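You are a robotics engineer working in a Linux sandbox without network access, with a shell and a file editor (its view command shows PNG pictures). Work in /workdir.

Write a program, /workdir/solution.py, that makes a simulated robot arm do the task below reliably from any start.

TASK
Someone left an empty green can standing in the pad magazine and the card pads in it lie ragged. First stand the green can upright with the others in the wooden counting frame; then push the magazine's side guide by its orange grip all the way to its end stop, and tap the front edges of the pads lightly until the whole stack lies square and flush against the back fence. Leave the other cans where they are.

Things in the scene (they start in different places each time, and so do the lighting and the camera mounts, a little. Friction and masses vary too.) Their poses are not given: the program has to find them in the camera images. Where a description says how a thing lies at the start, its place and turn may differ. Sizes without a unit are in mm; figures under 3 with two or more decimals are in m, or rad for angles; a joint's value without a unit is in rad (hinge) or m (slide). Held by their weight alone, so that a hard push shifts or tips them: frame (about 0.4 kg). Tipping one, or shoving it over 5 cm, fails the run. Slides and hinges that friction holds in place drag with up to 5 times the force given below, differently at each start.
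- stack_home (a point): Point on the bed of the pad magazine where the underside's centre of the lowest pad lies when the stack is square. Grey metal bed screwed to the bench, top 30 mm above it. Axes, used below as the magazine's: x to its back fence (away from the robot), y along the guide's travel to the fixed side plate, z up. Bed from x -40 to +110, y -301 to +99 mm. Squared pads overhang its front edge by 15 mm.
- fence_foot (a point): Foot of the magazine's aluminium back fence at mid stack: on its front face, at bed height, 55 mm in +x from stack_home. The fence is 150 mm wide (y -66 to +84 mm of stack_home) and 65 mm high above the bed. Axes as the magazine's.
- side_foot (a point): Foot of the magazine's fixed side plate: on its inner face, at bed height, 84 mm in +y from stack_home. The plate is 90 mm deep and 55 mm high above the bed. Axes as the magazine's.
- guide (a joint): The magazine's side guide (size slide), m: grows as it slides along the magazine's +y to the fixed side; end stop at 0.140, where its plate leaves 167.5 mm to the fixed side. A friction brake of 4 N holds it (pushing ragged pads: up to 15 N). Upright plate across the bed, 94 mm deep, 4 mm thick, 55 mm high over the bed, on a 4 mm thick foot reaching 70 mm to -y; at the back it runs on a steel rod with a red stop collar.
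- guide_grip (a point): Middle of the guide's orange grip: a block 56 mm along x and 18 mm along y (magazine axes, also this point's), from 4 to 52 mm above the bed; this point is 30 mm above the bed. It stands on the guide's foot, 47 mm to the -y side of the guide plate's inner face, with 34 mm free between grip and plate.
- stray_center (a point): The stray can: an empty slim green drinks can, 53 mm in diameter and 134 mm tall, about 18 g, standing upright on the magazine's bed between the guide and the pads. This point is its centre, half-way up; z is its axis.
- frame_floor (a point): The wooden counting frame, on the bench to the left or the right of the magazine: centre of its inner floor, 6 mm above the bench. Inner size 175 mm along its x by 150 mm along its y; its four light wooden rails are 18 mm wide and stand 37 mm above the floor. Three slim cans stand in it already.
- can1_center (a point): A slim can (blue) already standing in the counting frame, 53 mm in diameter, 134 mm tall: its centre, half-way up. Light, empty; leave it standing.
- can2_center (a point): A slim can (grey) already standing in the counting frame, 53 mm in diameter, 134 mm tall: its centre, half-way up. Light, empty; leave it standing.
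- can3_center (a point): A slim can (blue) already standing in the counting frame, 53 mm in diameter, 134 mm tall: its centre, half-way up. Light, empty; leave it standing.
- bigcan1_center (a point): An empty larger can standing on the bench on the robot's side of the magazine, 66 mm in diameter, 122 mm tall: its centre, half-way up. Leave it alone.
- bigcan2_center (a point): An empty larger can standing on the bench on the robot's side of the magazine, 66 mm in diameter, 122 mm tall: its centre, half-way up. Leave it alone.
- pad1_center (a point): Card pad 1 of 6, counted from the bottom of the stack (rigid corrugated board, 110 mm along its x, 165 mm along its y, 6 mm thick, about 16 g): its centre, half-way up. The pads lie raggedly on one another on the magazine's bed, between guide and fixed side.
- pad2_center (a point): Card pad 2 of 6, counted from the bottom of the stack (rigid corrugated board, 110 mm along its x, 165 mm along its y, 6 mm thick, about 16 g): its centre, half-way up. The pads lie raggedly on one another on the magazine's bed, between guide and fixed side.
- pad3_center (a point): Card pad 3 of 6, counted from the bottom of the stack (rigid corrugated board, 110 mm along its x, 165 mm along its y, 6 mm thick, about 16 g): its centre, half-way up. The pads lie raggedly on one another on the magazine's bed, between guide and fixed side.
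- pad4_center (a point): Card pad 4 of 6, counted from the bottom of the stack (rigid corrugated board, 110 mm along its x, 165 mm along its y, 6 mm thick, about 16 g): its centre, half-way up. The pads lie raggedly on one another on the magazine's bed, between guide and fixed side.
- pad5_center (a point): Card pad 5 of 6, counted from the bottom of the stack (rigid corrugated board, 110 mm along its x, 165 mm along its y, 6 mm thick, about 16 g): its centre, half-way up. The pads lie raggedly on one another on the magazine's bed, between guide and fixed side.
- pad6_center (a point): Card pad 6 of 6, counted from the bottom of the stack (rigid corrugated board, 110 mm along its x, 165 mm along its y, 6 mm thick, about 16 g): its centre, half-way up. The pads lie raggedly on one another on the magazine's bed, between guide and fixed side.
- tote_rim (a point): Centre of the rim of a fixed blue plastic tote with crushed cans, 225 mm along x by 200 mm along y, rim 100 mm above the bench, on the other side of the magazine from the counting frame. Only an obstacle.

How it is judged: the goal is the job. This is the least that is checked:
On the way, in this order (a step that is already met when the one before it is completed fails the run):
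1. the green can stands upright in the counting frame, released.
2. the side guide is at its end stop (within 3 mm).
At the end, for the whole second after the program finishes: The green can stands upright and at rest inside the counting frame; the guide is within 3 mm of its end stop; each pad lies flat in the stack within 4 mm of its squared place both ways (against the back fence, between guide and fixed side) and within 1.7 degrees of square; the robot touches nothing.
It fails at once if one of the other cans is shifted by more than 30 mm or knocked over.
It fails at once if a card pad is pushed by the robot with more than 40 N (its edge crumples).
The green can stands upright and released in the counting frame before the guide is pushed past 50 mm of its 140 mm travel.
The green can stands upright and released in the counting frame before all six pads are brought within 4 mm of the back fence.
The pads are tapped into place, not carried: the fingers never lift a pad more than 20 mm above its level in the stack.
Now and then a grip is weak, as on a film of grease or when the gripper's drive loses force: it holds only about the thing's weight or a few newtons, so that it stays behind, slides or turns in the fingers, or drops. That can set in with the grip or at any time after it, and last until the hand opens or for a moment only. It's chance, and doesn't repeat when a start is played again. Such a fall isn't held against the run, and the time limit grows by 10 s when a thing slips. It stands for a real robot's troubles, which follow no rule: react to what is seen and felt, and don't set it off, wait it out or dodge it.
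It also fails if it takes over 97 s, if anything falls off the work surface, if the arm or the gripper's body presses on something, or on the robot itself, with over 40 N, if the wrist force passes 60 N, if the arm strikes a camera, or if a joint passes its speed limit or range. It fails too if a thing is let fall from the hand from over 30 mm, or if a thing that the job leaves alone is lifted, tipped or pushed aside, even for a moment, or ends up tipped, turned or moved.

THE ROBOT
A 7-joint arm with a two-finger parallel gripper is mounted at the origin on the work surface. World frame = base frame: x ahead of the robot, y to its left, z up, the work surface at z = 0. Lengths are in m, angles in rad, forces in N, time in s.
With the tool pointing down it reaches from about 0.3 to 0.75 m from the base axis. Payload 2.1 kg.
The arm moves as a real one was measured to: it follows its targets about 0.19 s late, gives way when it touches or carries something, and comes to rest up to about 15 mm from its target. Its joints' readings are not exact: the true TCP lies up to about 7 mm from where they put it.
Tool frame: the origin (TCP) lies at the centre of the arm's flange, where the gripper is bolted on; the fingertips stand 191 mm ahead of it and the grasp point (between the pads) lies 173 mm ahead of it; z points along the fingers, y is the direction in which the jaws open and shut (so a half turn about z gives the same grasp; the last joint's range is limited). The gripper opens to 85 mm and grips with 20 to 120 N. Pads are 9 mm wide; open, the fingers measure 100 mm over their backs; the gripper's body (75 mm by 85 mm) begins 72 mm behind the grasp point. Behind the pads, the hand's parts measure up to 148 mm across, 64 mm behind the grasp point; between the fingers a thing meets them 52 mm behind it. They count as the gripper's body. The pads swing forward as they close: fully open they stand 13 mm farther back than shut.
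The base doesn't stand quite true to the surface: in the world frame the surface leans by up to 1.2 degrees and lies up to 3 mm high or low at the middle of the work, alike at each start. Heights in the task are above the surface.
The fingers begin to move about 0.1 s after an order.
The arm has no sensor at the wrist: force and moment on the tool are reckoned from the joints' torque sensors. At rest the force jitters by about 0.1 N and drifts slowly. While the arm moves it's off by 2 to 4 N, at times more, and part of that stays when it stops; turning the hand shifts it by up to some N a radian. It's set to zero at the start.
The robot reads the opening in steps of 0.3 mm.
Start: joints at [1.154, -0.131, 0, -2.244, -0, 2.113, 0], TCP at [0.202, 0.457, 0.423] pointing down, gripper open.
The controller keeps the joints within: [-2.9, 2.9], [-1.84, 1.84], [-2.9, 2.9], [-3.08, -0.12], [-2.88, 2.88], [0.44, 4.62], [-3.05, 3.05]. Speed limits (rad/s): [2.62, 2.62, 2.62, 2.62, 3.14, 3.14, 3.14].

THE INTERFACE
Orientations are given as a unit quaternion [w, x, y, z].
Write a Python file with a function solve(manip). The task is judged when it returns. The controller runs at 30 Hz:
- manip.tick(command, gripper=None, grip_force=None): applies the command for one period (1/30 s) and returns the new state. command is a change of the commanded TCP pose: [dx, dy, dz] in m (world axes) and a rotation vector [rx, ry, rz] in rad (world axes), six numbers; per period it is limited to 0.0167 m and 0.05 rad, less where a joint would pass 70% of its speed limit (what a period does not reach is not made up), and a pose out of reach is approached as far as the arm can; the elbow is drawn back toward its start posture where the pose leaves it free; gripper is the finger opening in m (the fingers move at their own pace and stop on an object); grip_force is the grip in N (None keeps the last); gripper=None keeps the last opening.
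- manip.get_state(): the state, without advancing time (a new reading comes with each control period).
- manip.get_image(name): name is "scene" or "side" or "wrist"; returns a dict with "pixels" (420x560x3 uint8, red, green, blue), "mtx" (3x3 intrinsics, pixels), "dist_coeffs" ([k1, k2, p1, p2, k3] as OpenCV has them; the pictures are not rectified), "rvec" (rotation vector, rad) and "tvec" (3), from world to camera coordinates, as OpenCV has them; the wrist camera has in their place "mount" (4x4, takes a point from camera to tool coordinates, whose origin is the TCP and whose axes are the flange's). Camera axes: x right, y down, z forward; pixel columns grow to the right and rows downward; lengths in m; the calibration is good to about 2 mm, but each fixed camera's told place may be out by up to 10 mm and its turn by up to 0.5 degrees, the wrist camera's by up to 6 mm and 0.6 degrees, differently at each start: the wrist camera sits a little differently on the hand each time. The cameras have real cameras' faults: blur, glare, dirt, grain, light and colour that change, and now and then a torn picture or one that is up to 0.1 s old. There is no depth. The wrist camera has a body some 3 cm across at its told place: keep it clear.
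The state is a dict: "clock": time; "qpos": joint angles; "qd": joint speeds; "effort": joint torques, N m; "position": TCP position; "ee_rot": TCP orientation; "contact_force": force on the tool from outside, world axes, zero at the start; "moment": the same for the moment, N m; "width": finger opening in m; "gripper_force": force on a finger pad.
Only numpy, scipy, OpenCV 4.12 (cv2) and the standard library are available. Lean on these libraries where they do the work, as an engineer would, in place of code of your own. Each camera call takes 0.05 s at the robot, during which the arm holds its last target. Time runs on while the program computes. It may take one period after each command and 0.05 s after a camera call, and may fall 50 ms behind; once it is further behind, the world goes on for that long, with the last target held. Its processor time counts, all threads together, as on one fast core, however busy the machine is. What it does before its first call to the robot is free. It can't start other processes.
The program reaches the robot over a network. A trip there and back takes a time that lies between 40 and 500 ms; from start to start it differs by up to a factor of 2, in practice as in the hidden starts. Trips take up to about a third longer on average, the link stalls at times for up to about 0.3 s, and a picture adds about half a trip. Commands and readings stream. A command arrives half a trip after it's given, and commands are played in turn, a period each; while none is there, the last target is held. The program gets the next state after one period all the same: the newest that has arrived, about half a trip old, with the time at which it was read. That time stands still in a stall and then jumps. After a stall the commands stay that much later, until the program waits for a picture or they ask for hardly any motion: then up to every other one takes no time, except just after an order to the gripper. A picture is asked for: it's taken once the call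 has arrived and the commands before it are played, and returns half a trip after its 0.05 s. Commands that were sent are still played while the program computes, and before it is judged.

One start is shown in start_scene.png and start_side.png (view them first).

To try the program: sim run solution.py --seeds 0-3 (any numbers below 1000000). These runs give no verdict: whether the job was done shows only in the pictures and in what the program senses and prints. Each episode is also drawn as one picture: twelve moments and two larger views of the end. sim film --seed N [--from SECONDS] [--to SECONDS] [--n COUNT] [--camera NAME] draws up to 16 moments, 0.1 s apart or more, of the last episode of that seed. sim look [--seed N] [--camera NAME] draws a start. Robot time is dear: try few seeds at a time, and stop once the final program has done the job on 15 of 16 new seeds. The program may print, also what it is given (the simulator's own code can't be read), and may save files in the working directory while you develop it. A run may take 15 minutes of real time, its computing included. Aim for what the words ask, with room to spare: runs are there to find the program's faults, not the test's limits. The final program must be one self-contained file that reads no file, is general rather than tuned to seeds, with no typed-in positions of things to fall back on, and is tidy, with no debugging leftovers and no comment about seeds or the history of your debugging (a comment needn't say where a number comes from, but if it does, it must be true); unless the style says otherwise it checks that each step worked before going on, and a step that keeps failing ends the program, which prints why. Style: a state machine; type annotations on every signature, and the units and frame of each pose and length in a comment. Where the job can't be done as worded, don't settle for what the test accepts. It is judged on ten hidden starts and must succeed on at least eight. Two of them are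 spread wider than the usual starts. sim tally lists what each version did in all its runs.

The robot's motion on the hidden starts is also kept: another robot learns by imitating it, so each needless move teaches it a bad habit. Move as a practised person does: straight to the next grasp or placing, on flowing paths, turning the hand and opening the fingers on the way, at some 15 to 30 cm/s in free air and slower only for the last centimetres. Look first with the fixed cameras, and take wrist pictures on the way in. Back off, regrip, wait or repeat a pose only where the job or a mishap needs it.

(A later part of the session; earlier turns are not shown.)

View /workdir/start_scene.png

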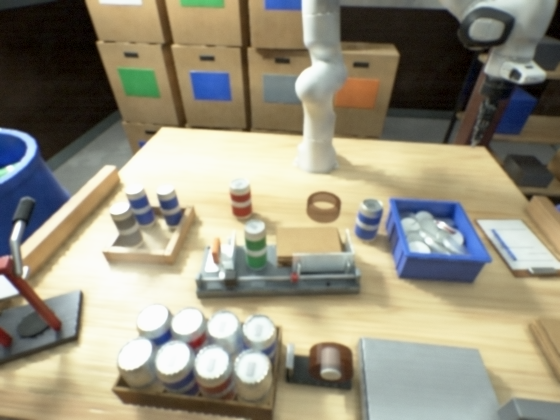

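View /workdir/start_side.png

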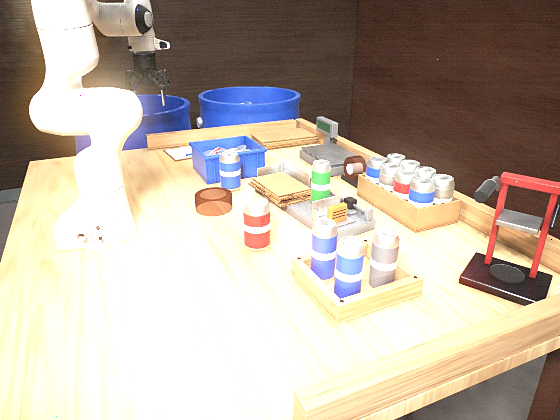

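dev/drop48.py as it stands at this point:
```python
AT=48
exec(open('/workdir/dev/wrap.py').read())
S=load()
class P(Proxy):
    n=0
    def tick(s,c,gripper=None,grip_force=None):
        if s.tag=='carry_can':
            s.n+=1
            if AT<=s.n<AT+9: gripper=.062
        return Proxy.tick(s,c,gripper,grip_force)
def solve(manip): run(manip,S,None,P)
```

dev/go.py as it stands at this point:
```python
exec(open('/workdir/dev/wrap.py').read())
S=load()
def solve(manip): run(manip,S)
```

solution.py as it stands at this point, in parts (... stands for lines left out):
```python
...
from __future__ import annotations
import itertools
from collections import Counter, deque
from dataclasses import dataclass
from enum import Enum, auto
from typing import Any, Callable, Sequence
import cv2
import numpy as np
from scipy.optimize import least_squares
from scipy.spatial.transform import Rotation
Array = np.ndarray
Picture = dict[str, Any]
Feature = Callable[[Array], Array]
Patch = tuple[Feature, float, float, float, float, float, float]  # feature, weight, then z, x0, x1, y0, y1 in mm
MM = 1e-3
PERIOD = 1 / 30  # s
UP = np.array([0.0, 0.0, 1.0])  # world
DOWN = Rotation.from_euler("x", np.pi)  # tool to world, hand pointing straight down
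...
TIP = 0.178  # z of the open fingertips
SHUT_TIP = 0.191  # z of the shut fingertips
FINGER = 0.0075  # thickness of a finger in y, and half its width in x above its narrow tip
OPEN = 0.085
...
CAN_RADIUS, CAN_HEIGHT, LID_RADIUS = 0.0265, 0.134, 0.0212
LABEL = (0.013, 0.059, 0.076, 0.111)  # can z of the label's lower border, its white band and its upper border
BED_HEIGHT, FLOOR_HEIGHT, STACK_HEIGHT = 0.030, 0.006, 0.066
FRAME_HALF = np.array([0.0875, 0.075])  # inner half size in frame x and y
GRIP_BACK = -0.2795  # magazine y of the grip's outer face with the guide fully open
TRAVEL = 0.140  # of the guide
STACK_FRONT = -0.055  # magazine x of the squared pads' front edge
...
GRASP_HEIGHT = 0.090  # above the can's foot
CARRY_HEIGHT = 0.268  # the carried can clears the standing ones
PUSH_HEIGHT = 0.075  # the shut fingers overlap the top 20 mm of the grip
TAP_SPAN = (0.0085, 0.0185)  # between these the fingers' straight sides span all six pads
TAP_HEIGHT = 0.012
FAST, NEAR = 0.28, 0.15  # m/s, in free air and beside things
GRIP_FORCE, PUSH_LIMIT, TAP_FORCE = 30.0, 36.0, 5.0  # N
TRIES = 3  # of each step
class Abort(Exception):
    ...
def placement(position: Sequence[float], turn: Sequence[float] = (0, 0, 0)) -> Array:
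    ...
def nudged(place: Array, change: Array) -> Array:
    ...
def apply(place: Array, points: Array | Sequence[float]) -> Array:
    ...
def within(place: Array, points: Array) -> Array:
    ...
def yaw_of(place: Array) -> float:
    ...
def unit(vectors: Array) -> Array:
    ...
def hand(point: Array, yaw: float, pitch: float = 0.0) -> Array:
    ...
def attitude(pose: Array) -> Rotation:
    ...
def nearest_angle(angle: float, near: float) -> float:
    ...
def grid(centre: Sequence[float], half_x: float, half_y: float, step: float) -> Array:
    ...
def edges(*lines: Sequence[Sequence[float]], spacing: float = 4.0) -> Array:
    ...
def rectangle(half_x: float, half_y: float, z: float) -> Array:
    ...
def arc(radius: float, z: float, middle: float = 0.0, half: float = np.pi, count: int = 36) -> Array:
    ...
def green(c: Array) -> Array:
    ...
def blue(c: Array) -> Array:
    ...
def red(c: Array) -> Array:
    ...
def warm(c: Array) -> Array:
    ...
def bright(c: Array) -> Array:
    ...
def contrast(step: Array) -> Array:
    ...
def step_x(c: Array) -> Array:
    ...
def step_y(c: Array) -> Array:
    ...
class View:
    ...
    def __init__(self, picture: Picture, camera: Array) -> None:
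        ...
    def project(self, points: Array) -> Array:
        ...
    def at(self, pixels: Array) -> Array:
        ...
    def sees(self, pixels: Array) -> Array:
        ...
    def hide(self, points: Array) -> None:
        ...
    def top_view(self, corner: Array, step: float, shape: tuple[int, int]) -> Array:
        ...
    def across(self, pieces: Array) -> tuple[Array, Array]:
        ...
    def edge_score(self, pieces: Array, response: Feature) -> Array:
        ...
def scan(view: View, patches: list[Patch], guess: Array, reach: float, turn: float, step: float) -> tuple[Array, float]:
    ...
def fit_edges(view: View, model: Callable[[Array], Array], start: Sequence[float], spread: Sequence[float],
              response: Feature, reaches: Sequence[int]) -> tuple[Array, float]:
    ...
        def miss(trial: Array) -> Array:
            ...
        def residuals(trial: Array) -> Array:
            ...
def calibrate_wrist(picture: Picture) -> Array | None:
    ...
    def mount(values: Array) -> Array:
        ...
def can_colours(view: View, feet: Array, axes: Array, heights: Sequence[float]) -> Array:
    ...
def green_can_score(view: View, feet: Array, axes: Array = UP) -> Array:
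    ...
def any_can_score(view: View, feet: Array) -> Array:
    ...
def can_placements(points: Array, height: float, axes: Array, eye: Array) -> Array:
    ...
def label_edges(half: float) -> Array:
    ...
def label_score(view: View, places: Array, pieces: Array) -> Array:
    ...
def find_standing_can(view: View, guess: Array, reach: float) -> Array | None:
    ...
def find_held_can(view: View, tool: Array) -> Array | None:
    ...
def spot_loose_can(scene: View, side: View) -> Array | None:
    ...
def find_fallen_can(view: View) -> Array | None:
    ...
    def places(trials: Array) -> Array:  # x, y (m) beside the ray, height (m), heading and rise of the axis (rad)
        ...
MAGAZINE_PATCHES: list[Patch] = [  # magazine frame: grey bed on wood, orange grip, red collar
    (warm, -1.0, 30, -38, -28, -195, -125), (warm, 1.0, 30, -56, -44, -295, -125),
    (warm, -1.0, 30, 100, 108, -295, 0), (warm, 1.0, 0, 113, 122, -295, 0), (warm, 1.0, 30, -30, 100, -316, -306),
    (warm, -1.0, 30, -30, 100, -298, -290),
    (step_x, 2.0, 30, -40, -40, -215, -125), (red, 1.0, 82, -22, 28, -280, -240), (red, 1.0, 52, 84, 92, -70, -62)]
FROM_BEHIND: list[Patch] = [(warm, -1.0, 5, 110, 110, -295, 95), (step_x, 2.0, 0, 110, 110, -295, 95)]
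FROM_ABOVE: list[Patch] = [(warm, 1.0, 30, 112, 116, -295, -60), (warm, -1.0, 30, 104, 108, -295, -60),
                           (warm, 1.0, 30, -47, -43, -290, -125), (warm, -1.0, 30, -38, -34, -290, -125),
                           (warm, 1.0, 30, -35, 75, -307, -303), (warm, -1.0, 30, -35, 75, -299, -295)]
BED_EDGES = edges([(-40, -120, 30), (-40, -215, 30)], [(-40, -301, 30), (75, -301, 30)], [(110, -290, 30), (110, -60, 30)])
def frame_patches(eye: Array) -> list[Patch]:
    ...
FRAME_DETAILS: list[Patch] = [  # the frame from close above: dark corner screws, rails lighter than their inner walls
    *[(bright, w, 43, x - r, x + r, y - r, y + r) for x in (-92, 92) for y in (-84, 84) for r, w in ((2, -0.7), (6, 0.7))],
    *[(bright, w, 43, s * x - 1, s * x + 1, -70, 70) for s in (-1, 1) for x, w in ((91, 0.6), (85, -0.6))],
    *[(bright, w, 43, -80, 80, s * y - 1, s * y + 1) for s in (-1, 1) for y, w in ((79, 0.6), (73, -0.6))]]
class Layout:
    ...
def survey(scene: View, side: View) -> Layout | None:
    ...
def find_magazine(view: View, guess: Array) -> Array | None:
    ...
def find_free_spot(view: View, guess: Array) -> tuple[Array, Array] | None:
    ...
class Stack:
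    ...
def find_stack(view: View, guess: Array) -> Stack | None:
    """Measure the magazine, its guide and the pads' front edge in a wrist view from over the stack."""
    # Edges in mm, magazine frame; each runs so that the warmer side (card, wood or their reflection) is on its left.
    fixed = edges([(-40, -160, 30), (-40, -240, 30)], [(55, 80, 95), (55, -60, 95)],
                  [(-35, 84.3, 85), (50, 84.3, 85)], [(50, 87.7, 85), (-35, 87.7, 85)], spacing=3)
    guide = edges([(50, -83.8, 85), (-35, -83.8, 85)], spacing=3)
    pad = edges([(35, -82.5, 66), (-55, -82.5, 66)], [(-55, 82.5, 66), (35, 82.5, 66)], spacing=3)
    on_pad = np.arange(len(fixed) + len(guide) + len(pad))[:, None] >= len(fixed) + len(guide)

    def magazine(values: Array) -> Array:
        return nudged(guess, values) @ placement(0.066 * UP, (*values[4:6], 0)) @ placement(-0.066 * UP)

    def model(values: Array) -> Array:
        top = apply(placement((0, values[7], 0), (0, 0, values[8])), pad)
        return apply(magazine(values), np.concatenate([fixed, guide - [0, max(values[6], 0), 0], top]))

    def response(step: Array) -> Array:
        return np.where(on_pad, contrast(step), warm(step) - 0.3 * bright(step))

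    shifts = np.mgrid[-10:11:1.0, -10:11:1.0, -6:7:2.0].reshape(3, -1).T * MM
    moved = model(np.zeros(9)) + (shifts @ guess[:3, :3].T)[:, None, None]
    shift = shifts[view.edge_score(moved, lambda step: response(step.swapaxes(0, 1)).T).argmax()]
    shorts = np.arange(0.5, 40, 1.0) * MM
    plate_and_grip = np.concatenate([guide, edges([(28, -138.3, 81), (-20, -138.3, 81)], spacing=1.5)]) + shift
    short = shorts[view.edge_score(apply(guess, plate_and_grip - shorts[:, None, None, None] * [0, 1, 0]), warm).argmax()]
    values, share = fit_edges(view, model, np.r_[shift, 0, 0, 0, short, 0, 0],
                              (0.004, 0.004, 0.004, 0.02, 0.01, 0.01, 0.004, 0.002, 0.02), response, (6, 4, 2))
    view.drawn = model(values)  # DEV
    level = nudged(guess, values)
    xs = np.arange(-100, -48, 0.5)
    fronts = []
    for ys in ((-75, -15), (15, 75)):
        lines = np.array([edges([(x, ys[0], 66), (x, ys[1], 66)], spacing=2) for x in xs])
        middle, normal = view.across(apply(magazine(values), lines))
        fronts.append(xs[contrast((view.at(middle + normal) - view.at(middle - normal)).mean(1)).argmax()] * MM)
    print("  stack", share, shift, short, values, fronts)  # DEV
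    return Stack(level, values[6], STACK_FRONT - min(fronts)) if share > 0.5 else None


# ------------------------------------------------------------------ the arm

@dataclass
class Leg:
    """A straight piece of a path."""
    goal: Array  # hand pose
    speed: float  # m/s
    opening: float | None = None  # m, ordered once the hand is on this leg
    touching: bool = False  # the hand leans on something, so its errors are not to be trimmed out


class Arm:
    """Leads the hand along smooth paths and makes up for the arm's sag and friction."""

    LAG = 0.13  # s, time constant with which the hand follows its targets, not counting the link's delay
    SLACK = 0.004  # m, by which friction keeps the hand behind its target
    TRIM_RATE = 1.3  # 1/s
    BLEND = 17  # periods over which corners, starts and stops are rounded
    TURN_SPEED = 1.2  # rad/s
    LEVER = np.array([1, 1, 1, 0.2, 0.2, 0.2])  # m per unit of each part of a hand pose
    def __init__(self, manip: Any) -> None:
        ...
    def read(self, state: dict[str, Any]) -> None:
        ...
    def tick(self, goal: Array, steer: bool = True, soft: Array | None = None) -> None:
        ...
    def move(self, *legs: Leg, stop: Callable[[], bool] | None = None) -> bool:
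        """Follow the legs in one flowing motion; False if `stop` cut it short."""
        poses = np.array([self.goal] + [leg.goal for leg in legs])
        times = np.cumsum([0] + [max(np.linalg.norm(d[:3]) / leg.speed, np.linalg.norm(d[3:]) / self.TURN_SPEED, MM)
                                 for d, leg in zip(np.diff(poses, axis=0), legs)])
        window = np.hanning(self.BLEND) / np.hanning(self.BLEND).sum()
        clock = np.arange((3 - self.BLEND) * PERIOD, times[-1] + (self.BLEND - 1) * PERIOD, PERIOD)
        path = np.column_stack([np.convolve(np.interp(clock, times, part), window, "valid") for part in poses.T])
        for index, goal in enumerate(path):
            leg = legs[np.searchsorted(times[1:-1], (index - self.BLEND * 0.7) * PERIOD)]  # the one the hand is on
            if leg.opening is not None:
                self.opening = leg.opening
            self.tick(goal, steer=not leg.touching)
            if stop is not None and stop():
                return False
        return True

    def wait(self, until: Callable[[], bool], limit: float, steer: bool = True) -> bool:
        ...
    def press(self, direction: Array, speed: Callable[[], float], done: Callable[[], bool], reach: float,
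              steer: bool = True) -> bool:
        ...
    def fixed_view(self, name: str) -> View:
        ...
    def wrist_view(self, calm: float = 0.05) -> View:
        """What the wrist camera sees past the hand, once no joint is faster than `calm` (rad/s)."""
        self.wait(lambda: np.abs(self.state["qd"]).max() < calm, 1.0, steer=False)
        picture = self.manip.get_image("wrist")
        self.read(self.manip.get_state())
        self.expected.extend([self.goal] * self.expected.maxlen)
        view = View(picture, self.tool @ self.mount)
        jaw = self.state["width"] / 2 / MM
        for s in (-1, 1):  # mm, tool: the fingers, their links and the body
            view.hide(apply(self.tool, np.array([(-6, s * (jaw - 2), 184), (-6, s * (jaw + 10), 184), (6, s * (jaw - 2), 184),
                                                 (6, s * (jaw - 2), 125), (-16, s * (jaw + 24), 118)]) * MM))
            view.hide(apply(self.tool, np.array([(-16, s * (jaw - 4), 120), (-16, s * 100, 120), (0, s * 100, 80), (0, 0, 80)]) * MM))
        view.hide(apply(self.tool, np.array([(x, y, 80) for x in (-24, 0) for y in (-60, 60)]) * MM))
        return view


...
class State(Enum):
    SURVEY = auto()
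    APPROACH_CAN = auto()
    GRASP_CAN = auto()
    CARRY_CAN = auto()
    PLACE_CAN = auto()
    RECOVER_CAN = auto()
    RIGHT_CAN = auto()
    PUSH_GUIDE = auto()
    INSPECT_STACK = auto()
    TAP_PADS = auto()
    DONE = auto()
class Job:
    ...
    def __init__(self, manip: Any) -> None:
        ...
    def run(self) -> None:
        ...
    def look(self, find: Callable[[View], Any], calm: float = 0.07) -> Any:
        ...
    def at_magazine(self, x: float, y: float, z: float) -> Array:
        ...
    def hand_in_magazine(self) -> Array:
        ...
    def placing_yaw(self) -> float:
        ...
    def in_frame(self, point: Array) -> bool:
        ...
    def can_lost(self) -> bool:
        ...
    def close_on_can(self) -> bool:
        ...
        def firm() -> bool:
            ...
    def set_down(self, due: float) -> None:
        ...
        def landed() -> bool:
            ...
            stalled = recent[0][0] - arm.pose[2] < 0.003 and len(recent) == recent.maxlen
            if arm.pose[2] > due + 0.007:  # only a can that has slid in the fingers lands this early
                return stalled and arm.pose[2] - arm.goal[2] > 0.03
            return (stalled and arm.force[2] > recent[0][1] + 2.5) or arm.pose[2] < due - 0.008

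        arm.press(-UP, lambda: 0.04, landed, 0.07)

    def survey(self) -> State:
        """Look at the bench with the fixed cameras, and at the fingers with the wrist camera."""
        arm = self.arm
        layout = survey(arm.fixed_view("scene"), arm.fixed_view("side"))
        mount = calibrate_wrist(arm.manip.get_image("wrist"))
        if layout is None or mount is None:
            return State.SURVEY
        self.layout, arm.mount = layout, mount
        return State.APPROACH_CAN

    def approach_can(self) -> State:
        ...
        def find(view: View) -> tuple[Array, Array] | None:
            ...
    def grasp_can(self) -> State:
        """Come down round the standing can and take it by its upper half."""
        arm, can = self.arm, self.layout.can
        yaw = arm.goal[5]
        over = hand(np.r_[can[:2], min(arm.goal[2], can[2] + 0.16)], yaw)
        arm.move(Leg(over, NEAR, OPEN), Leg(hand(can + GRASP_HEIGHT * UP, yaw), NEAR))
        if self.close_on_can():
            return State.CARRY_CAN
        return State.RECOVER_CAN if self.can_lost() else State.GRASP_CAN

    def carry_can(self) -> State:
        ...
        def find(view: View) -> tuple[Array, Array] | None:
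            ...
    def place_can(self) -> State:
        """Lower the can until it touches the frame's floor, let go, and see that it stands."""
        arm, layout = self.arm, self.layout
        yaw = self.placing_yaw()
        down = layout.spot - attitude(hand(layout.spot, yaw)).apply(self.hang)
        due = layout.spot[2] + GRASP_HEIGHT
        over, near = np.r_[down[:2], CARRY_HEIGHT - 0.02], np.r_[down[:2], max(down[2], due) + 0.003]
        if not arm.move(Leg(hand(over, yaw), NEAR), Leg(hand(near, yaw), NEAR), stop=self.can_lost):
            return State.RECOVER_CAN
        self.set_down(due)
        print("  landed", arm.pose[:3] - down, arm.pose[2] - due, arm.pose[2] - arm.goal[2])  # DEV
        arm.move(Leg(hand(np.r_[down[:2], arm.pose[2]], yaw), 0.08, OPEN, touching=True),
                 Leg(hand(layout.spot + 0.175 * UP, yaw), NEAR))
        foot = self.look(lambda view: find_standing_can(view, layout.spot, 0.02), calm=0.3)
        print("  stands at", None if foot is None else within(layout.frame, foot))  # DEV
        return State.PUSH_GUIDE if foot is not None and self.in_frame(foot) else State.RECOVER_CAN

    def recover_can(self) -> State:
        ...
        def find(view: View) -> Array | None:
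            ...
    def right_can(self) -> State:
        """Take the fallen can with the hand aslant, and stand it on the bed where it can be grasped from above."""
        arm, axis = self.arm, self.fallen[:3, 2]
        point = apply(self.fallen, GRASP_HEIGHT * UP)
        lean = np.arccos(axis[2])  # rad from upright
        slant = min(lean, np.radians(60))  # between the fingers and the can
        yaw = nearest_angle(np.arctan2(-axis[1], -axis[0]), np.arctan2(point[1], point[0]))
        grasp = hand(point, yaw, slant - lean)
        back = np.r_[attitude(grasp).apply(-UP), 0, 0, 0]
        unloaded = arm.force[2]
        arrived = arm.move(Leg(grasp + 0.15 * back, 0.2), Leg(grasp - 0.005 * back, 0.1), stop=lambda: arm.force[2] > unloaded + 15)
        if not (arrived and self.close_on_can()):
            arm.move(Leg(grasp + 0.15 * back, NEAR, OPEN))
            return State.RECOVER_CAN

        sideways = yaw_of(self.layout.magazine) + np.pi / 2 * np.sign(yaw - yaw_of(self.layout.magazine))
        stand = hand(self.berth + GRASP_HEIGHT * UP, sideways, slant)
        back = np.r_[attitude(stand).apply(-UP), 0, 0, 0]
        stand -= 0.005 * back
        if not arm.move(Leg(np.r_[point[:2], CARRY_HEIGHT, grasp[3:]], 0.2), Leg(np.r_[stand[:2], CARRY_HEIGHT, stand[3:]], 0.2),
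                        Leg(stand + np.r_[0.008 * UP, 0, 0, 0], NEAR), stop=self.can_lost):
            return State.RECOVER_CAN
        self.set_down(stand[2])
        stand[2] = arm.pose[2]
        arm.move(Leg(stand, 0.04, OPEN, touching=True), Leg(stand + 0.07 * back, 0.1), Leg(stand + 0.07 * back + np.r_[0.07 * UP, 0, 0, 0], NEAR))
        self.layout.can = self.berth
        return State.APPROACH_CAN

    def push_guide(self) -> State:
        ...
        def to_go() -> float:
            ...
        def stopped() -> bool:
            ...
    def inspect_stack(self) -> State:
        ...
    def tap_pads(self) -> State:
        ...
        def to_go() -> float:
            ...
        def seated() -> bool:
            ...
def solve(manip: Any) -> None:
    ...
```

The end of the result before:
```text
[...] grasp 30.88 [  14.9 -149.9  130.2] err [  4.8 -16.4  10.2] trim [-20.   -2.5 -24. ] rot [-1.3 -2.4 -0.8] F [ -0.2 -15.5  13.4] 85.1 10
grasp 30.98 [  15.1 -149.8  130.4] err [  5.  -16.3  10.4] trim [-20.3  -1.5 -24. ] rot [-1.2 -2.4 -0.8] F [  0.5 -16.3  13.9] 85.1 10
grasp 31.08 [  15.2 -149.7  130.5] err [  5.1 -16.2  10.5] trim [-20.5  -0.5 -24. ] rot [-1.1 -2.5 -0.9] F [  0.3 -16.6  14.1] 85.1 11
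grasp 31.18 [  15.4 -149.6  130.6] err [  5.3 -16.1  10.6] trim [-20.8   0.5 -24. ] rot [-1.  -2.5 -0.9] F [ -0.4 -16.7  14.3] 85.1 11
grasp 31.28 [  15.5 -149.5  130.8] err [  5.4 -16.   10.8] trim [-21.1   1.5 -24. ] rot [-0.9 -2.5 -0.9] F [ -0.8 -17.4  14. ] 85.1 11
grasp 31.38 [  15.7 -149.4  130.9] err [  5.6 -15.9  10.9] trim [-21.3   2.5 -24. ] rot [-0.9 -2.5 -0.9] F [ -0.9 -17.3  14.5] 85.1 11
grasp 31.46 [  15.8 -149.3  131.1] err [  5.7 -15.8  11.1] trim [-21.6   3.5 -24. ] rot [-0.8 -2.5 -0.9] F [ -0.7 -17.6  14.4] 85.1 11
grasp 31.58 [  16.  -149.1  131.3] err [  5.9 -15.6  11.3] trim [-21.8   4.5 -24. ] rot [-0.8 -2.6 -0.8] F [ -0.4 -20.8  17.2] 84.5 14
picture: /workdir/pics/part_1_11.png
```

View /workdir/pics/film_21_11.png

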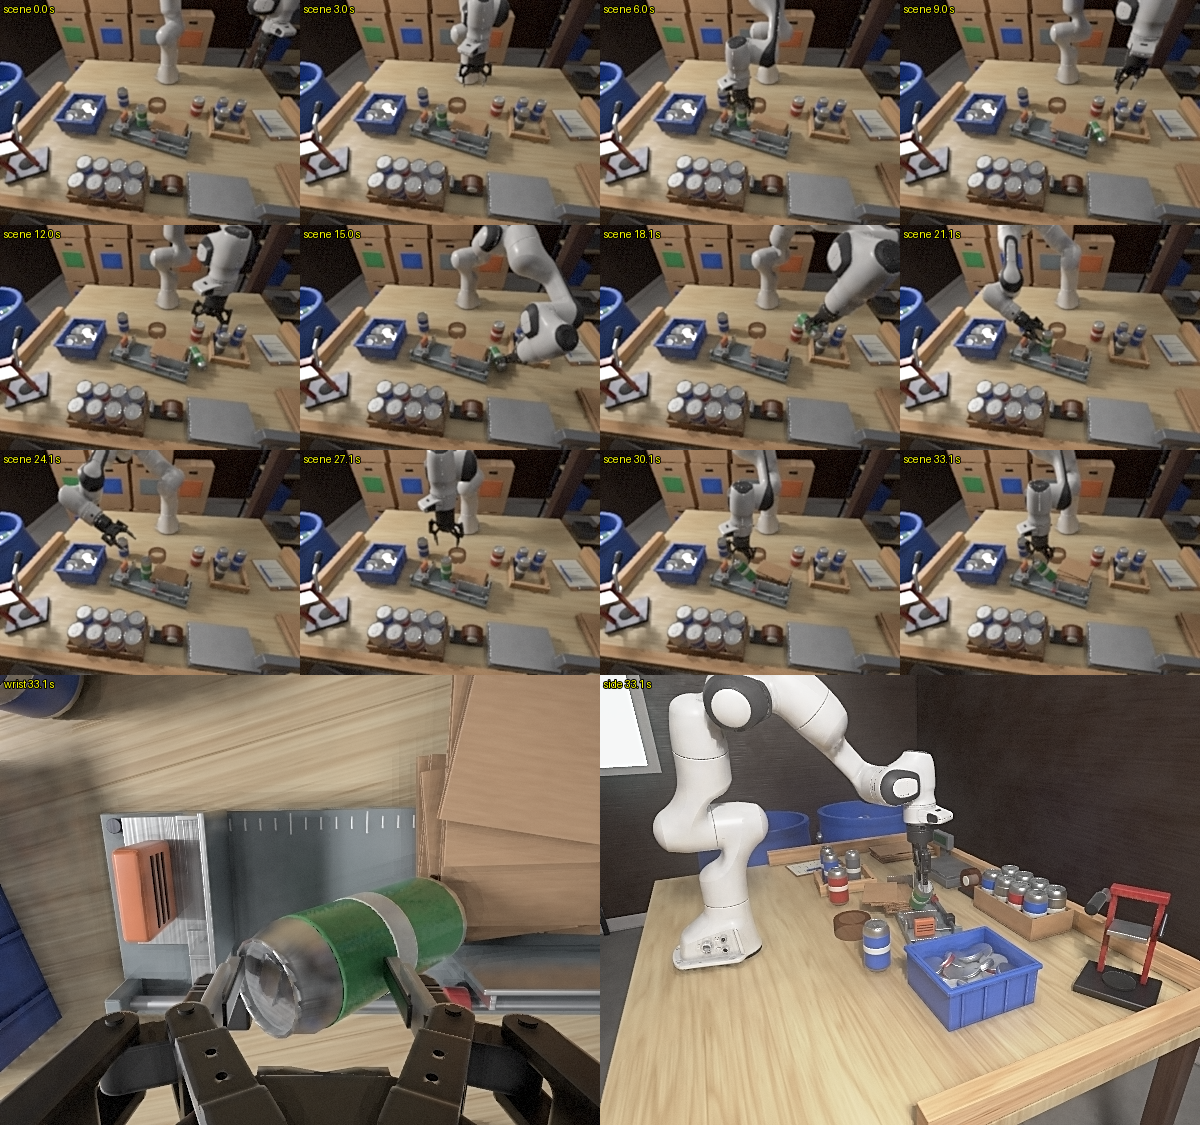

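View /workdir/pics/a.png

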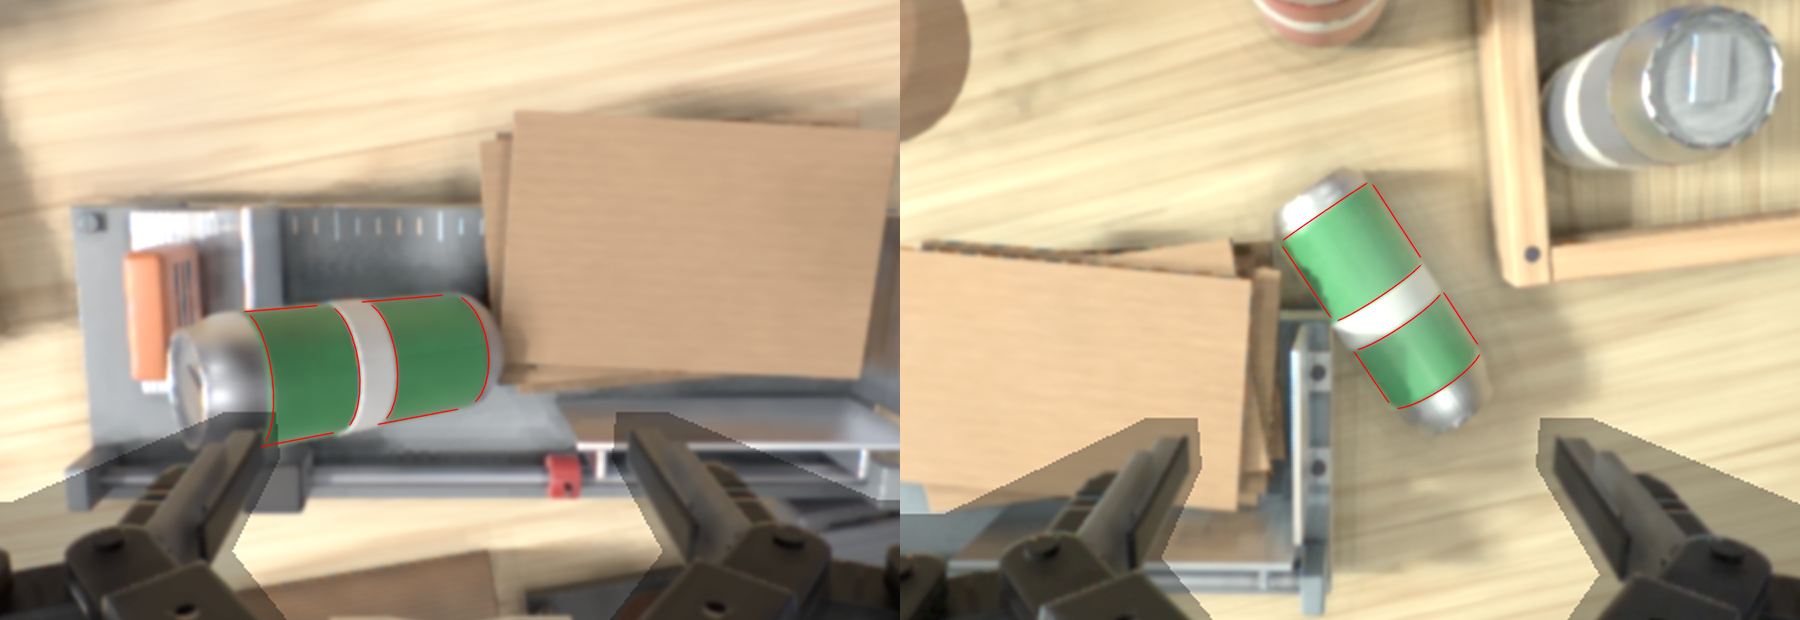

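```bash
cd /workdir; python3 - <<'E'
s=open('solution.py').read()
def rep(a,b):
    global s
    assert s.count(a)>=1,a
    s=s.replace(a,b)
rep("    TURN_SPEED = 1.2  # rad/s\n","    TURN_RADIUS = 0.24  # m: a turn takes as long as the same arc on this radius\n")
rep("max(np.linalg.norm(d[:3]) / leg.speed, np.linalg.norm(d[3:]) / self.TURN_SPEED, MM)","max(np.linalg.norm(d[:3]), np.linalg.norm(d[3:]) * self.TURN_RADIUS, MM) / leg.speed")
rep('''        self.expected.extend([self.goal] * self.expected.maxlen)
''','''        if np.linalg.norm((self.sent - self.pose) * self.LEVER) > 0.028:  # the controller has cut commands short
            print("  RESYNC", self.sent - self.pose)  # DEV
            self.goal, self.sent, self.trim = self.pose.copy(), self.pose.copy(), np.zeros(6)
        self.expected.extend([self.goal] * self.expected.maxlen)
''')
rep('''        yaw = arm.goal[5]
        over = hand(np.r_[can[:2], min(arm.goal[2], can[2] + 0.16)], yaw)
        arm.move(Leg(over, NEAR, OPEN), Leg(hand(can + GRASP_HEIGHT * UP, yaw), NEAR))
''','''        yaw, unloaded = yaw_of(self.layout.magazine), arm.force[2]

        def fouls() -> bool:
            aside = abs((arm.pose[:3] - can) @ arm.tool[:3, 1])
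            return arm.force[2] > unloaded + 8 or (aside > 0.013 and 0 < arm.pose[2] - can[2] - CAN_HEIGHT < 0.03)

        over = hand(np.r_[can[:2], min(arm.goal[2], can[2] + 0.165)], yaw)
        if not arm.move(Leg(over, NEAR, OPEN), Leg(hand(can + GRASP_HEIGHT * UP, yaw), NEAR), stop=fouls):
            return State.RECOVER_CAN
''')
rep('''        arm.move(Leg(hand(np.r_[down[:2], arm.pose[2]], yaw), 0.08, OPEN, touching=True),
                 Leg(hand(layout.spot + 0.175 * UP, yaw), NEAR))
''','''        arm.move(*self.letting_go(), Leg(hand(np.r_[down[:2], layout.spot[2] + 0.175], yaw), NEAR))
''')
rep('''    def survey(self) -> State:''','''    def letting_go(self) -> tuple[Leg, Leg]:
        """Legs that take the hand's weight off the set-down can and open the fingers round it."""
        eased, free = self.arm.goal.copy(), self.arm.goal.copy()
        eased[2], free[2] = self.arm.pose[2] - 0.006, self.arm.pose[2]
        return Leg(eased, 0.12, touching=True), Leg(free, 0.025, OPEN, touching=True)

    def survey(self) -> State:''')
rep("Leg(grasp + 0.15 * back, 0.2), Leg(grasp - 0.005","Leg(grasp + 0.15 * back, 0.18), Leg(grasp - 0.005")
rep("Leg(np.r_[stand[:2], CARRY_HEIGHT, stand[3:]], 0.2)","Leg(np.r_[stand[:2], CARRY_HEIGHT, stand[3:]], NEAR)")
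rep('''        stand[2] = arm.pose[2]
        arm.move(Leg(stand, 0.04, OPEN, touching=True), Leg(stand + 0.07 * back, 0.1), Leg(stand + 0.07 * back + np.r_[0.07 * UP, 0, 0, 0], NEAR))
''','''        clear = stand + 0.07 * back
        arm.move(*self.letting_go(), Leg(clear, 0.1), Leg(clear + np.r_[0.06 * UP, 0, 0, 0], NEAR),
                 Leg(hand(self.berth + 0.19 * UP, yaw_of(self.layout.magazine)), NEAR))
''')
rep("TRIES = 3","TRIES = 4")
open('solution.py','w').write(s)
E
sim run dev/drop48.py --seeds 11 | grep -vE "lid|survey|frame "; sim run dev/go.py --seeds 12-19 > log1.txt; grep -vE "  lid| s  [A-Z]" log1.txt | cut -c1-190
```

```text
seed 11: ran (75.23 s, 1.71 s of it while the program computed)
  peaks (forces smoothed over 0.04 s; joint_speed as a share of its limit): {'wrist_N': 41.37, 'joint_speed': 0.46}
  printed:
      0.0 s  SURVEY
      0.0 s  APPROACH_CAN
      magazine 2.4689261809464753 0.8585858585858586 [-0.0038  0.0006  0.0024  0.0138] [0.0146 0.007  0.0024]
      standing 0.22219849 0.45265913 0.8611111111111112 [-0.0013 -0.0002]
      4.4 s  GRASP_CAN
      6.1 s  CARRY_CAN
      8.3 s  RECOVER_CAN
      loose 1.1819654662013055 [0.508 0.178 0.03 ]
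      loose 1.177468243598938 [0.508 0.178 0.03 ]
      fallen 4625 [-0.001   0.0002  0.0303  0.5018  0.0131] [-0.0007  0.0012  0.0322  0.5091  0.0495] 0.7794117647058824
     11.2 s  RIGHT_CAN
     19.8 s  RECOVER_CAN
      loose 1.2676759395599366 [0.5   0.178 0.03 ]
      loose 1.2684739116430284 [0.5   0.178 0.03 ]
      fallen 4808 [0.0001 0.0018 0.0314 0.6136 0.0615] [-0.0005  0.0014  0.0329  0.5971  0.0313] 0.7941176470588235
     24.7 s  RIGHT_CAN
     41.5 s  APPROACH_CAN
      magazine 3.032846514403369 0.8125 [-0.001  -0.0003  0.0009  0.0016] [-0.0006  0.0019  0.0009]
      standing 0.23728555 0.513643 0.6944444444444444 [-0.0005 -0.0005]
     42.4 s  GRASP_CAN
     44.6 s  CARRY_CAN
      held 0.8147446050643921 0.0045000000000000005 0.012 0.0
     48.8 s  PLACE_CAN
      landed [ 0.0017  0.0015 -0.0079] 0.004051914384305064 0.023451914384305148
      standing 0.23033802 0.055179358 0.6111111111111112 [-0.0008 -0.0004]
      stands at [0.0339 0.0296 0.006 ]
     53.1 s  PUSH_GUIDE
      pushed [ 0.0072 17.6134] [ 0.0064 33.117 ]
     61.5 s  INSPECT_STACK
      stack 0.9270833333333334 [-0.002  0.    -0.006] 0.0015 [-0.0033 -0.0017 -0.0034  0.0096  0.006  -0.0078  0.0001  0.0015 -0.0048] [np.float64(-0.0815), np.float64(-0.081)]
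     62.2 s  TAP_PADS
      tapped 0.0033189378558708127 [-0.0658  0.0025  0.014 ] [ 0.5697 -1.0212]
     67.2 s  INSPECT_STACK
      stack 0.956989247311828 [0.    0.001 0.   ] 0.0005 [-0.0002  0.0002  0.0003  0.0008  0.0078 -0.007  -0.      0.0009 -0.0018] [np.float64(-0.059000000000000004), np.float64(-0.058)]
     68.0 s  TAP_PADS
      tapped 0.003980705547694086 [-0.0665  0.0029  0.0155] [ 0.1991 -0.0356]
     73.0 s  INSPECT_STACK
      stack 0.9488636363636364 [-0.001  0.     0.   ] 0.0005 [-0.0004 -0.0001 -0.0005  0.0001  0.0068 -0.0079 -0.      0.0002  0.0094] [np.float64(-0.057), np.float64(-0.056)]
    Done: the can stands in the frame, the guide is shut and the stack is square.
    saved r011_14314
seed 11 drawn, picture: /workdir/pics/film_22_11.png
1 run
seed 12: ran (28.71 s, 0.94 s of it while the program computed)
  peaks (forces smoothed over 0.04 s; joint_speed as a share of its limit): {'wrist_N': 32.12, 'joint_speed': 0.48}
  printed:
      survey 0.52959037 1.2281792242966048 1.3661772340849088 [29.6 36.  35.7  1.8] [0.4774 0.0757] -8.594366926962323 [ 0.4087 -0.4504] -6.8754935415698535 [-0.0053 -0.1481  0.03  ]
      magazine 3.2084179852799632 0.898989898989899 [-0.0009  0.      0.0031 -0.006 ] [ 0.0011 -0.0002  0.0031]
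      standing 0.21365315 0.36872745 0.7222222222222222 [-0.0011 -0.0008]
      held 0.8668663568496704 0.003 0.006 0.0
      frame 2.2614240153771887 0.5781818181818181 [-0.0002  0.0011 -0.0005  0.0189] [-0.0014 -0.0088 -0.0005] -0.06501046347526632 [0.028  0.019  0.0259 0.0192 0.061 ] [0.033  0.0295 0.006 ]
      landed [ 0.0003  0.0002 -0.0069] -0.0009280535335697143 0.02313861313309716
      standing 0.26376906 0.26276088 0.6111111111111112 [-0.0007 -0.0006]
      stands at [0.0341 0.0311 0.006 ]
      pushed [-0.0011 15.461 ] [-0.0017 25.8233]
      stack 0.9732620320855615 [-0.002  0.001 -0.004] 0.0005 [-0.0016  0.0004 -0.0043 -0.0031 -0.0007 -0.0056  0.      0.0011  0.0226] [np.float64(-0.078), np.float64(-0.0795)]
      tapped 0.006064322188482629 [-0.0686  0.002   0.0137] [0.0948 0.055 ]
      stack 0.8977272727272727 [-0.001  0.001  0.   ] 0.0005 [-0.001   0.001   0.0004  0.0044 -0.0012 -0.0099 -0.0001 -0.0003 -0.0061] [np.float64(-0.0575), np.float64(-0.056)]
    Done: the can stands in the frame, the guide is shut and the stack is square.
    saved r013_14241
seed 13: ran (28.86 s, 1.0 s of it while the program computed)
  peaks (forces smoothed over 0.04 s; joint_speed as a share of its limit): {'wrist_N': 26.4, 'joint_speed': 0.47}
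  printed:
      survey 0.863835 2.159885054233149 1.9102709976492416 [35.8 48.7 43.7  0.3] [0.5977 0.1384] -5.1566201561773815 [ 0.5008 -0.3798] -10.313240312354795 [-0.0152 -0.1403  0.03  ]
      magazine 3.3767796945168542 0.8947368421052632 [ 0.002  -0.0006  0.0031 -0.0103] [0.0126 0.0038 0.0031]
      standing 0.22946084 0.37914205 0.8055555555555556 [-0.0002 -0.0008]
      held 0.7425231404304504 0.0015 0.006 0.0
      frame 2.6024679845976038 0.4857142857142857 [-0.0014 -0.0013 -0.0006 -0.01  ] [ 0.0099 -0.005  -0.0006] 0.5736681418455121 [0.03   0.021  0.0518 0.0256 0.0184] [0.031  0.0275 0.006 ] 0
      landed [ 0.0007  0.0005 -0.0069] -0.0009066222616623126 0.024493377738337846
      standing 0.29413822 0.25051498 0.7777777777777778 [-0.0005 -0.0008]
      stands at [0.0323 0.0289 0.006 ]
      pushed [0.0022 8.6216] [ 0.001  20.7572]
      stack 0.9202127659574468 [-0.002 -0.001 -0.002] 0.0005 [-0.0023 -0.0014 -0.0019  0.0063  0.0055 -0.0044  0.0001  0.0009 -0.0147] [np.float64(-0.0835), np.float64(-0.081)]
      tapped 0.004716168864579304 [-0.0672  0.0023  0.0137] [ 0.4487 -0.4456]
      stack 0.9344262295081968 [-0.001  0.001  0.   ] 0.0005 [-0.0006  0.0006  0.     -0.0011  0.0054 -0.0093 -0.      0.0005  0.0086] [np.float64(-0.057), np.float64(-0.0575)]
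    Done: the can stands in the frame, the guide is shut and the stack is square.
    saved r012_13440
seed 14: ran (30.14 s, 0.97 s of it while the program computed)
  peaks (forces smoothed over 0.04 s; joint_speed as a share of its limit): {'wrist_N': 36.69, 'joint_speed': 0.27}
  printed:
      survey 0.9160392 1.594696901602699 1.7657500940216506 [27.6 12.5 21.7  2. ] [ 0.5603 -0.0081] 8.594366926962389 [0.4792 0.2915] 5.156620156177446 [ 0.0173 -0.1511  0.03  ]
      magazine 2.9154025771730936 0.9120879120879121 [ 0.0038  0.0002  0.0029 -0.0259] [ 0.0079 -0.0105  0.0029]
      standing 0.22850539 0.48020315 0.75 [-0.0001 -0.0005]
      held 0.9657968878746033 0.0 0.0 0.0
      frame 2.301590321490136 0.5460992907801419 [-0.0009 -0.0003 -0.0001  0.0114] [ 0.0091 -0.     -0.0001] -2.785147683093543 [0.03   0.019  0.0623 0.0262 0.0177] [0.031  0.0295 0.006 ] 0.
      landed [0.0003 0.0002 0.0014] 0.0013671908065480548 0.015433857473214685
      standing 0.25833 0.4109645 0.6944444444444444 [ 0.0005 -0.0008]
      stands at [0.0356 0.0305 0.006 ]
      pushed [ 0.0039 15.525 ] [ 0.0034 27.4405]
      stack 0.9497206703910615 [-0.002  0.001 -0.004] 0.0005 [-0.0026  0.0003 -0.0024  0.002  -0.0052 -0.0025 -0.      0.0009 -0.0034] [np.float64(-0.077), np.float64(-0.0745)]
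      tapped 0.0019051179964043458 [-0.0644  0.0005  0.0161] [-0.0107 -0.7292]
      stack 0.9378531073446328 [ 0.     0.001 -0.002] 0.0005 [ 0.0001  0.0005 -0.0009 -0.001  -0.0039 -0.0068 -0.      0.0008  0.0006] [np.float64(-0.0555), np.float64(-0.056)]
    Done: the can stands in the frame, the guide is shut and the stack is square.
    saved r014_14699
seed 15: ran (30.71 s, 1.02 s of it while the program computed)
  peaks (forces smoothed over 0.04 s; joint_speed as a share of its limit): {'wrist_N': 27.59, 'joint_speed': 0.23}
  printed:
      survey 0.8845328 2.1128009638067113 2.137218470706636 [31.4 24.8 37.8  1.8] [0.6028 0.1348] -12.032113697747265 [0.4911 0.3845] -3.4377467707849108 [-0.0106 -0.1554  0.03  ]
      magazine 2.875446662239611 0.7070707070707071 [ 0.0018  0.0001  0.0036 -0.0146] [ 0.0115 -0.0027  0.0036]
      standing 0.15924622 0.19970298 0.6666666666666666 [-0.0018  0.0006]
      held 0.5406923265457153 0.0015 0.006 -0.02
      frame 2.426449136022865 0.697841726618705 [-0.0012 -0.0003 -0.0001  0.0006] [ 0.0034  0.0095 -0.0001] 0.03547944161986978 [0.026  0.023  0.056  0.0325 0.0217] [0.035  0.0255 0.006 ] 0.
      landed [-0.0003 -0.0003 -0.0013] 0.004633791280820171 0.014052990640828697
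      standing 0.23350163 0.1330142 0.6944444444444444 [-0.0005 -0.0004]
      stands at [0.0346 0.025  0.006 ]
      pushed [-0.0002  9.8845] [-0.0009 23.5081]
      stack 0.9204545454545454 [-0.005  0.001 -0.002] 0.0005 [-0.0052 -0.0001 -0.0016  0.0066  0.0059 -0.0067  0.0002  0.0009 -0.0081] [np.float64(-0.0795), np.float64(-0.077)]
      tapped 0.004816283495084908 [-0.0673  0.0015  0.0135] [-0.4868  0.0861]
      stack 0.9329608938547486 [0.    0.001 0.   ] 0.0005 [-0.0005  0.0002  0.0006  0.0021  0.0057 -0.0134 -0.      0.0006  0.0068] [np.float64(-0.056), np.float64(-0.0565)]
    Done: the can stands in the frame, the guide is shut and the stack is square.
    saved r015_12784
seed 16: ran (4.69 s, 1.1 s of it while the program computed)
  peaks (forces smoothed over 0.04 s; joint_speed as a share of its limit): {'wrist_N': 0.05, 'joint_speed': 0.0}
  printed:
      survey 0.18187785 1.0071462729281222 0.809572042905116 [34.6 42.9 31.9  5. ] [ 0.6129 -0.0014] -5.1566201561773815 [ 0.496 -0.479] 5.156620156177446 [ 0.0208 -0.1523  0.03  ]
      survey 0.1864562 1.0155234310256942 0.8171806289856149 [33.7 40.7 32.6  4.9] [ 0.6129 -0.0014] -5.1566201561773815 [ 0.496 -0.479] 5.156620156177446 [ 0.0208 -0.1523  0.03  ]
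      survey 0.19336462 1.0120380112354124 0.8105851681399451 [34.8 42.7 31.6  5.2] [ 0.6129 -0.0014] -5.1566201561773815 [ 0.496 -0.479] 5.156620156177446 [ 0.0208 -0.1523  0.03  ]
      survey 0.182966 1.017392341923052 0.8110443067430357 [34.6 42.5 32.3  4.9] [ 0.6129 -0.0014] -5.1566201561773815 [ 0.496 -0.479] 5.156620156177446 [ 0.0208 -0.1523  0.03  ]
    Stopped: SURVEY has not worked in 4 tries.
    saved r016_12749
seed 17: ran (12.99 s, 0.78 s of it while the program computed)
  peaks (forces smoothed over 0.04 s; joint_speed as a share of its limit): {'wrist_N': 3.09, 'joint_speed': 0.23}
  printed:
      survey 1.1244955 2.1429387316308066 1.5629019298180176 [13.9  4.1  2.9  1.7] [0.5376 0.0588] -3.4377467707849108 [0.4123 0.4262] 5.156620156177446 [ 0.0069 -0.1587  0.03  ]
      magazine 2.829768903932589 0.8673469387755102 [-0.006  -0.0009  0.0023  0.0282] [ 0.0056 -0.0036  0.0023]
      standing 0.20338432 0.31758094 0.8611111111111112 [-0.001   0.0007]
      held 0.6501728959083557 0.003 0.006 0.0
      held 0.6434066295623779 0.0015 0.0 0.0
      held 0.6443944640159607 0.003 0.006 0.0
      held 0.6513638563156128 0.003 0.006 0.0
    Stopped: the wrist camera does not find a free place in the counting frame.
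    saved r017_17868
seed 18: ran (30.42 s, 0.96 s of it while the program computed)
  peaks (forces smoothed over 0.04 s; joint_speed as a share of its limit): {'wrist_N': 36.6, 'joint_speed': 0.25}
  printed:
      survey 0.9429463 2.0099989978199586 2.015821899942405 [ 9.1 13.1 16.9  3.5] [0.5023 0.1335] -13.750987083139739 [0.4145 0.3953] 3.180554681463517e-14 [-0.0058 -0.1543  0.03  ]
      magazine 2.694179432005809 0.8571428571428571 [-0.0026 -0.0007  0.002   0.0082] [-0.0089 -0.0088  0.002 ]
      standing 0.22544539 0.38783526 0.8333333333333334 [-0.0006 -0.0006]
      held 0.9813923902511597 0.003 0.006 0.0
      frame 1.7513916482757326 0.5878136200716846 [ 0.      0.0003 -0.0007  0.0041] [-0.006   0.0063 -0.0007] 0.233950636634007 [0.032  0.021  0.0191 0.0605 0.0364] [0.029  0.0275 0.006 ] 0.
      landed [ 0.0009  0.0012 -0.0093] -0.0032752817844615006 0.02345805154887183
      standing 0.24398172 0.19409013 0.8611111111111112 [-0.0002 -0.0006]
      stands at [0.0308 0.0269 0.006 ]
      pushed [-0.0001 13.5008] [-0.0011 29.4088]
      stack 0.9263157894736842 [-0.003  0.001 -0.004] 0.0005 [-0.0037  0.0002 -0.0027  0.0064  0.0052 -0.0051  0.      0.0012 -0.001 ] [np.float64(-0.081), np.float64(-0.0795)]
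      tapped 0.005641092009316062 [-0.0681  0.0019  0.0136] [ 0.1572 -0.1054]
      stack 0.9111111111111111 [-0.001  0.001  0.   ] 0.0005 [-0.0007  0.0005 -0.0002  0.0016  0.003  -0.009  -0.      0.0003  0.006 ] [np.float64(-0.0565), np.float64(-0.056)]
    Done: the can stands in the frame, the guide is shut and the stack is square.
    saved r018_14980
seed 19: ran (31.88 s, 0.98 s of it while the program computed)
  peaks (forces smoothed over 0.04 s; joint_speed as a share of its limit): {'wrist_N': 40.11, 'joint_speed': 0.2}
  printed:
      survey 0.83838844 2.038656800789546 1.9443864039641217 [54.5 25.6 60.2  1.4] [0.5684 0.101 ] -12.032113697747265 [0.4534 0.3494] 1.718873385392503 [ 0.0194 -0.1554  0.03  ]
      magazine 2.450316184346241 0.9052631578947369 [-0.0016 -0.0008  0.0016  0.0048] [ 0.0162 -0.0029  0.0016]
      standing 0.21283512 0.5445864 0.75 [-0.0013 -0.0003]
      held 0.7200961775779724 0.0015 0.006 0.0
      frame 2.0906331106204297 0.6289752650176679 [-0.0001 -0.0001  0.0001  0.0071] [0.0119 0.0038 0.0001] -1.8875962500497776 [0.038  0.021  0.022  0.031  0.0489] [0.023  0.0275 0.006 ] 0.0
      landed [ 0.0004  0.001  -0.0097] -0.0036973657354055223 0.027035967597927882
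      standing 0.2424766 0.1640997 0.6388888888888888 [ 0.0001 -0.0001]
      stands at [0.0231 0.0294 0.006 ]
      pushed [ 0.0062 14.5659] [ 0.0049 30.7053]
      stack 0.9627659574468085 [-0.003  0.    -0.002] 0.0005 [-0.0039 -0.001  -0.0007  0.0102  0.0063 -0.0023 -0.      0.001  -0.0027] [np.float64(-0.074), np.float64(-0.07100000000000001)]
      tapped 0.0038473273746516268 [-0.0663  0.0017  0.0141] [-0.2275  0.101 ]
      stack 0.9672131147540983 [0.    0.001 0.   ] 0.0005 [-0.0002  0.0004  0.0001  0.0008  0.0044 -0.0062 -0.      0.0004  0.0049] [np.float64(-0.057), np.float64(-0.056)]
    Done: the can stands in the frame, the guide is shut and the stack is square.
    saved r019_14238
seed 12 drawn, picture: /workdir/pics/film_30_12.png
seed 13 drawn, picture: /workdir/pics/film_30_13.png
seed 14 drawn, picture: /workdir/pics/film_30_14.png
seed 15 drawn, picture: /workdir/pics/film_30_15.png
seed 17 drawn, picture: /workdir/pics/film_30_17.png
seed 18 drawn, picture: /workdir/pics/film_30_18.png
seed 19 drawn, picture: /workdir/pics/film_30_19.png
8 run
```

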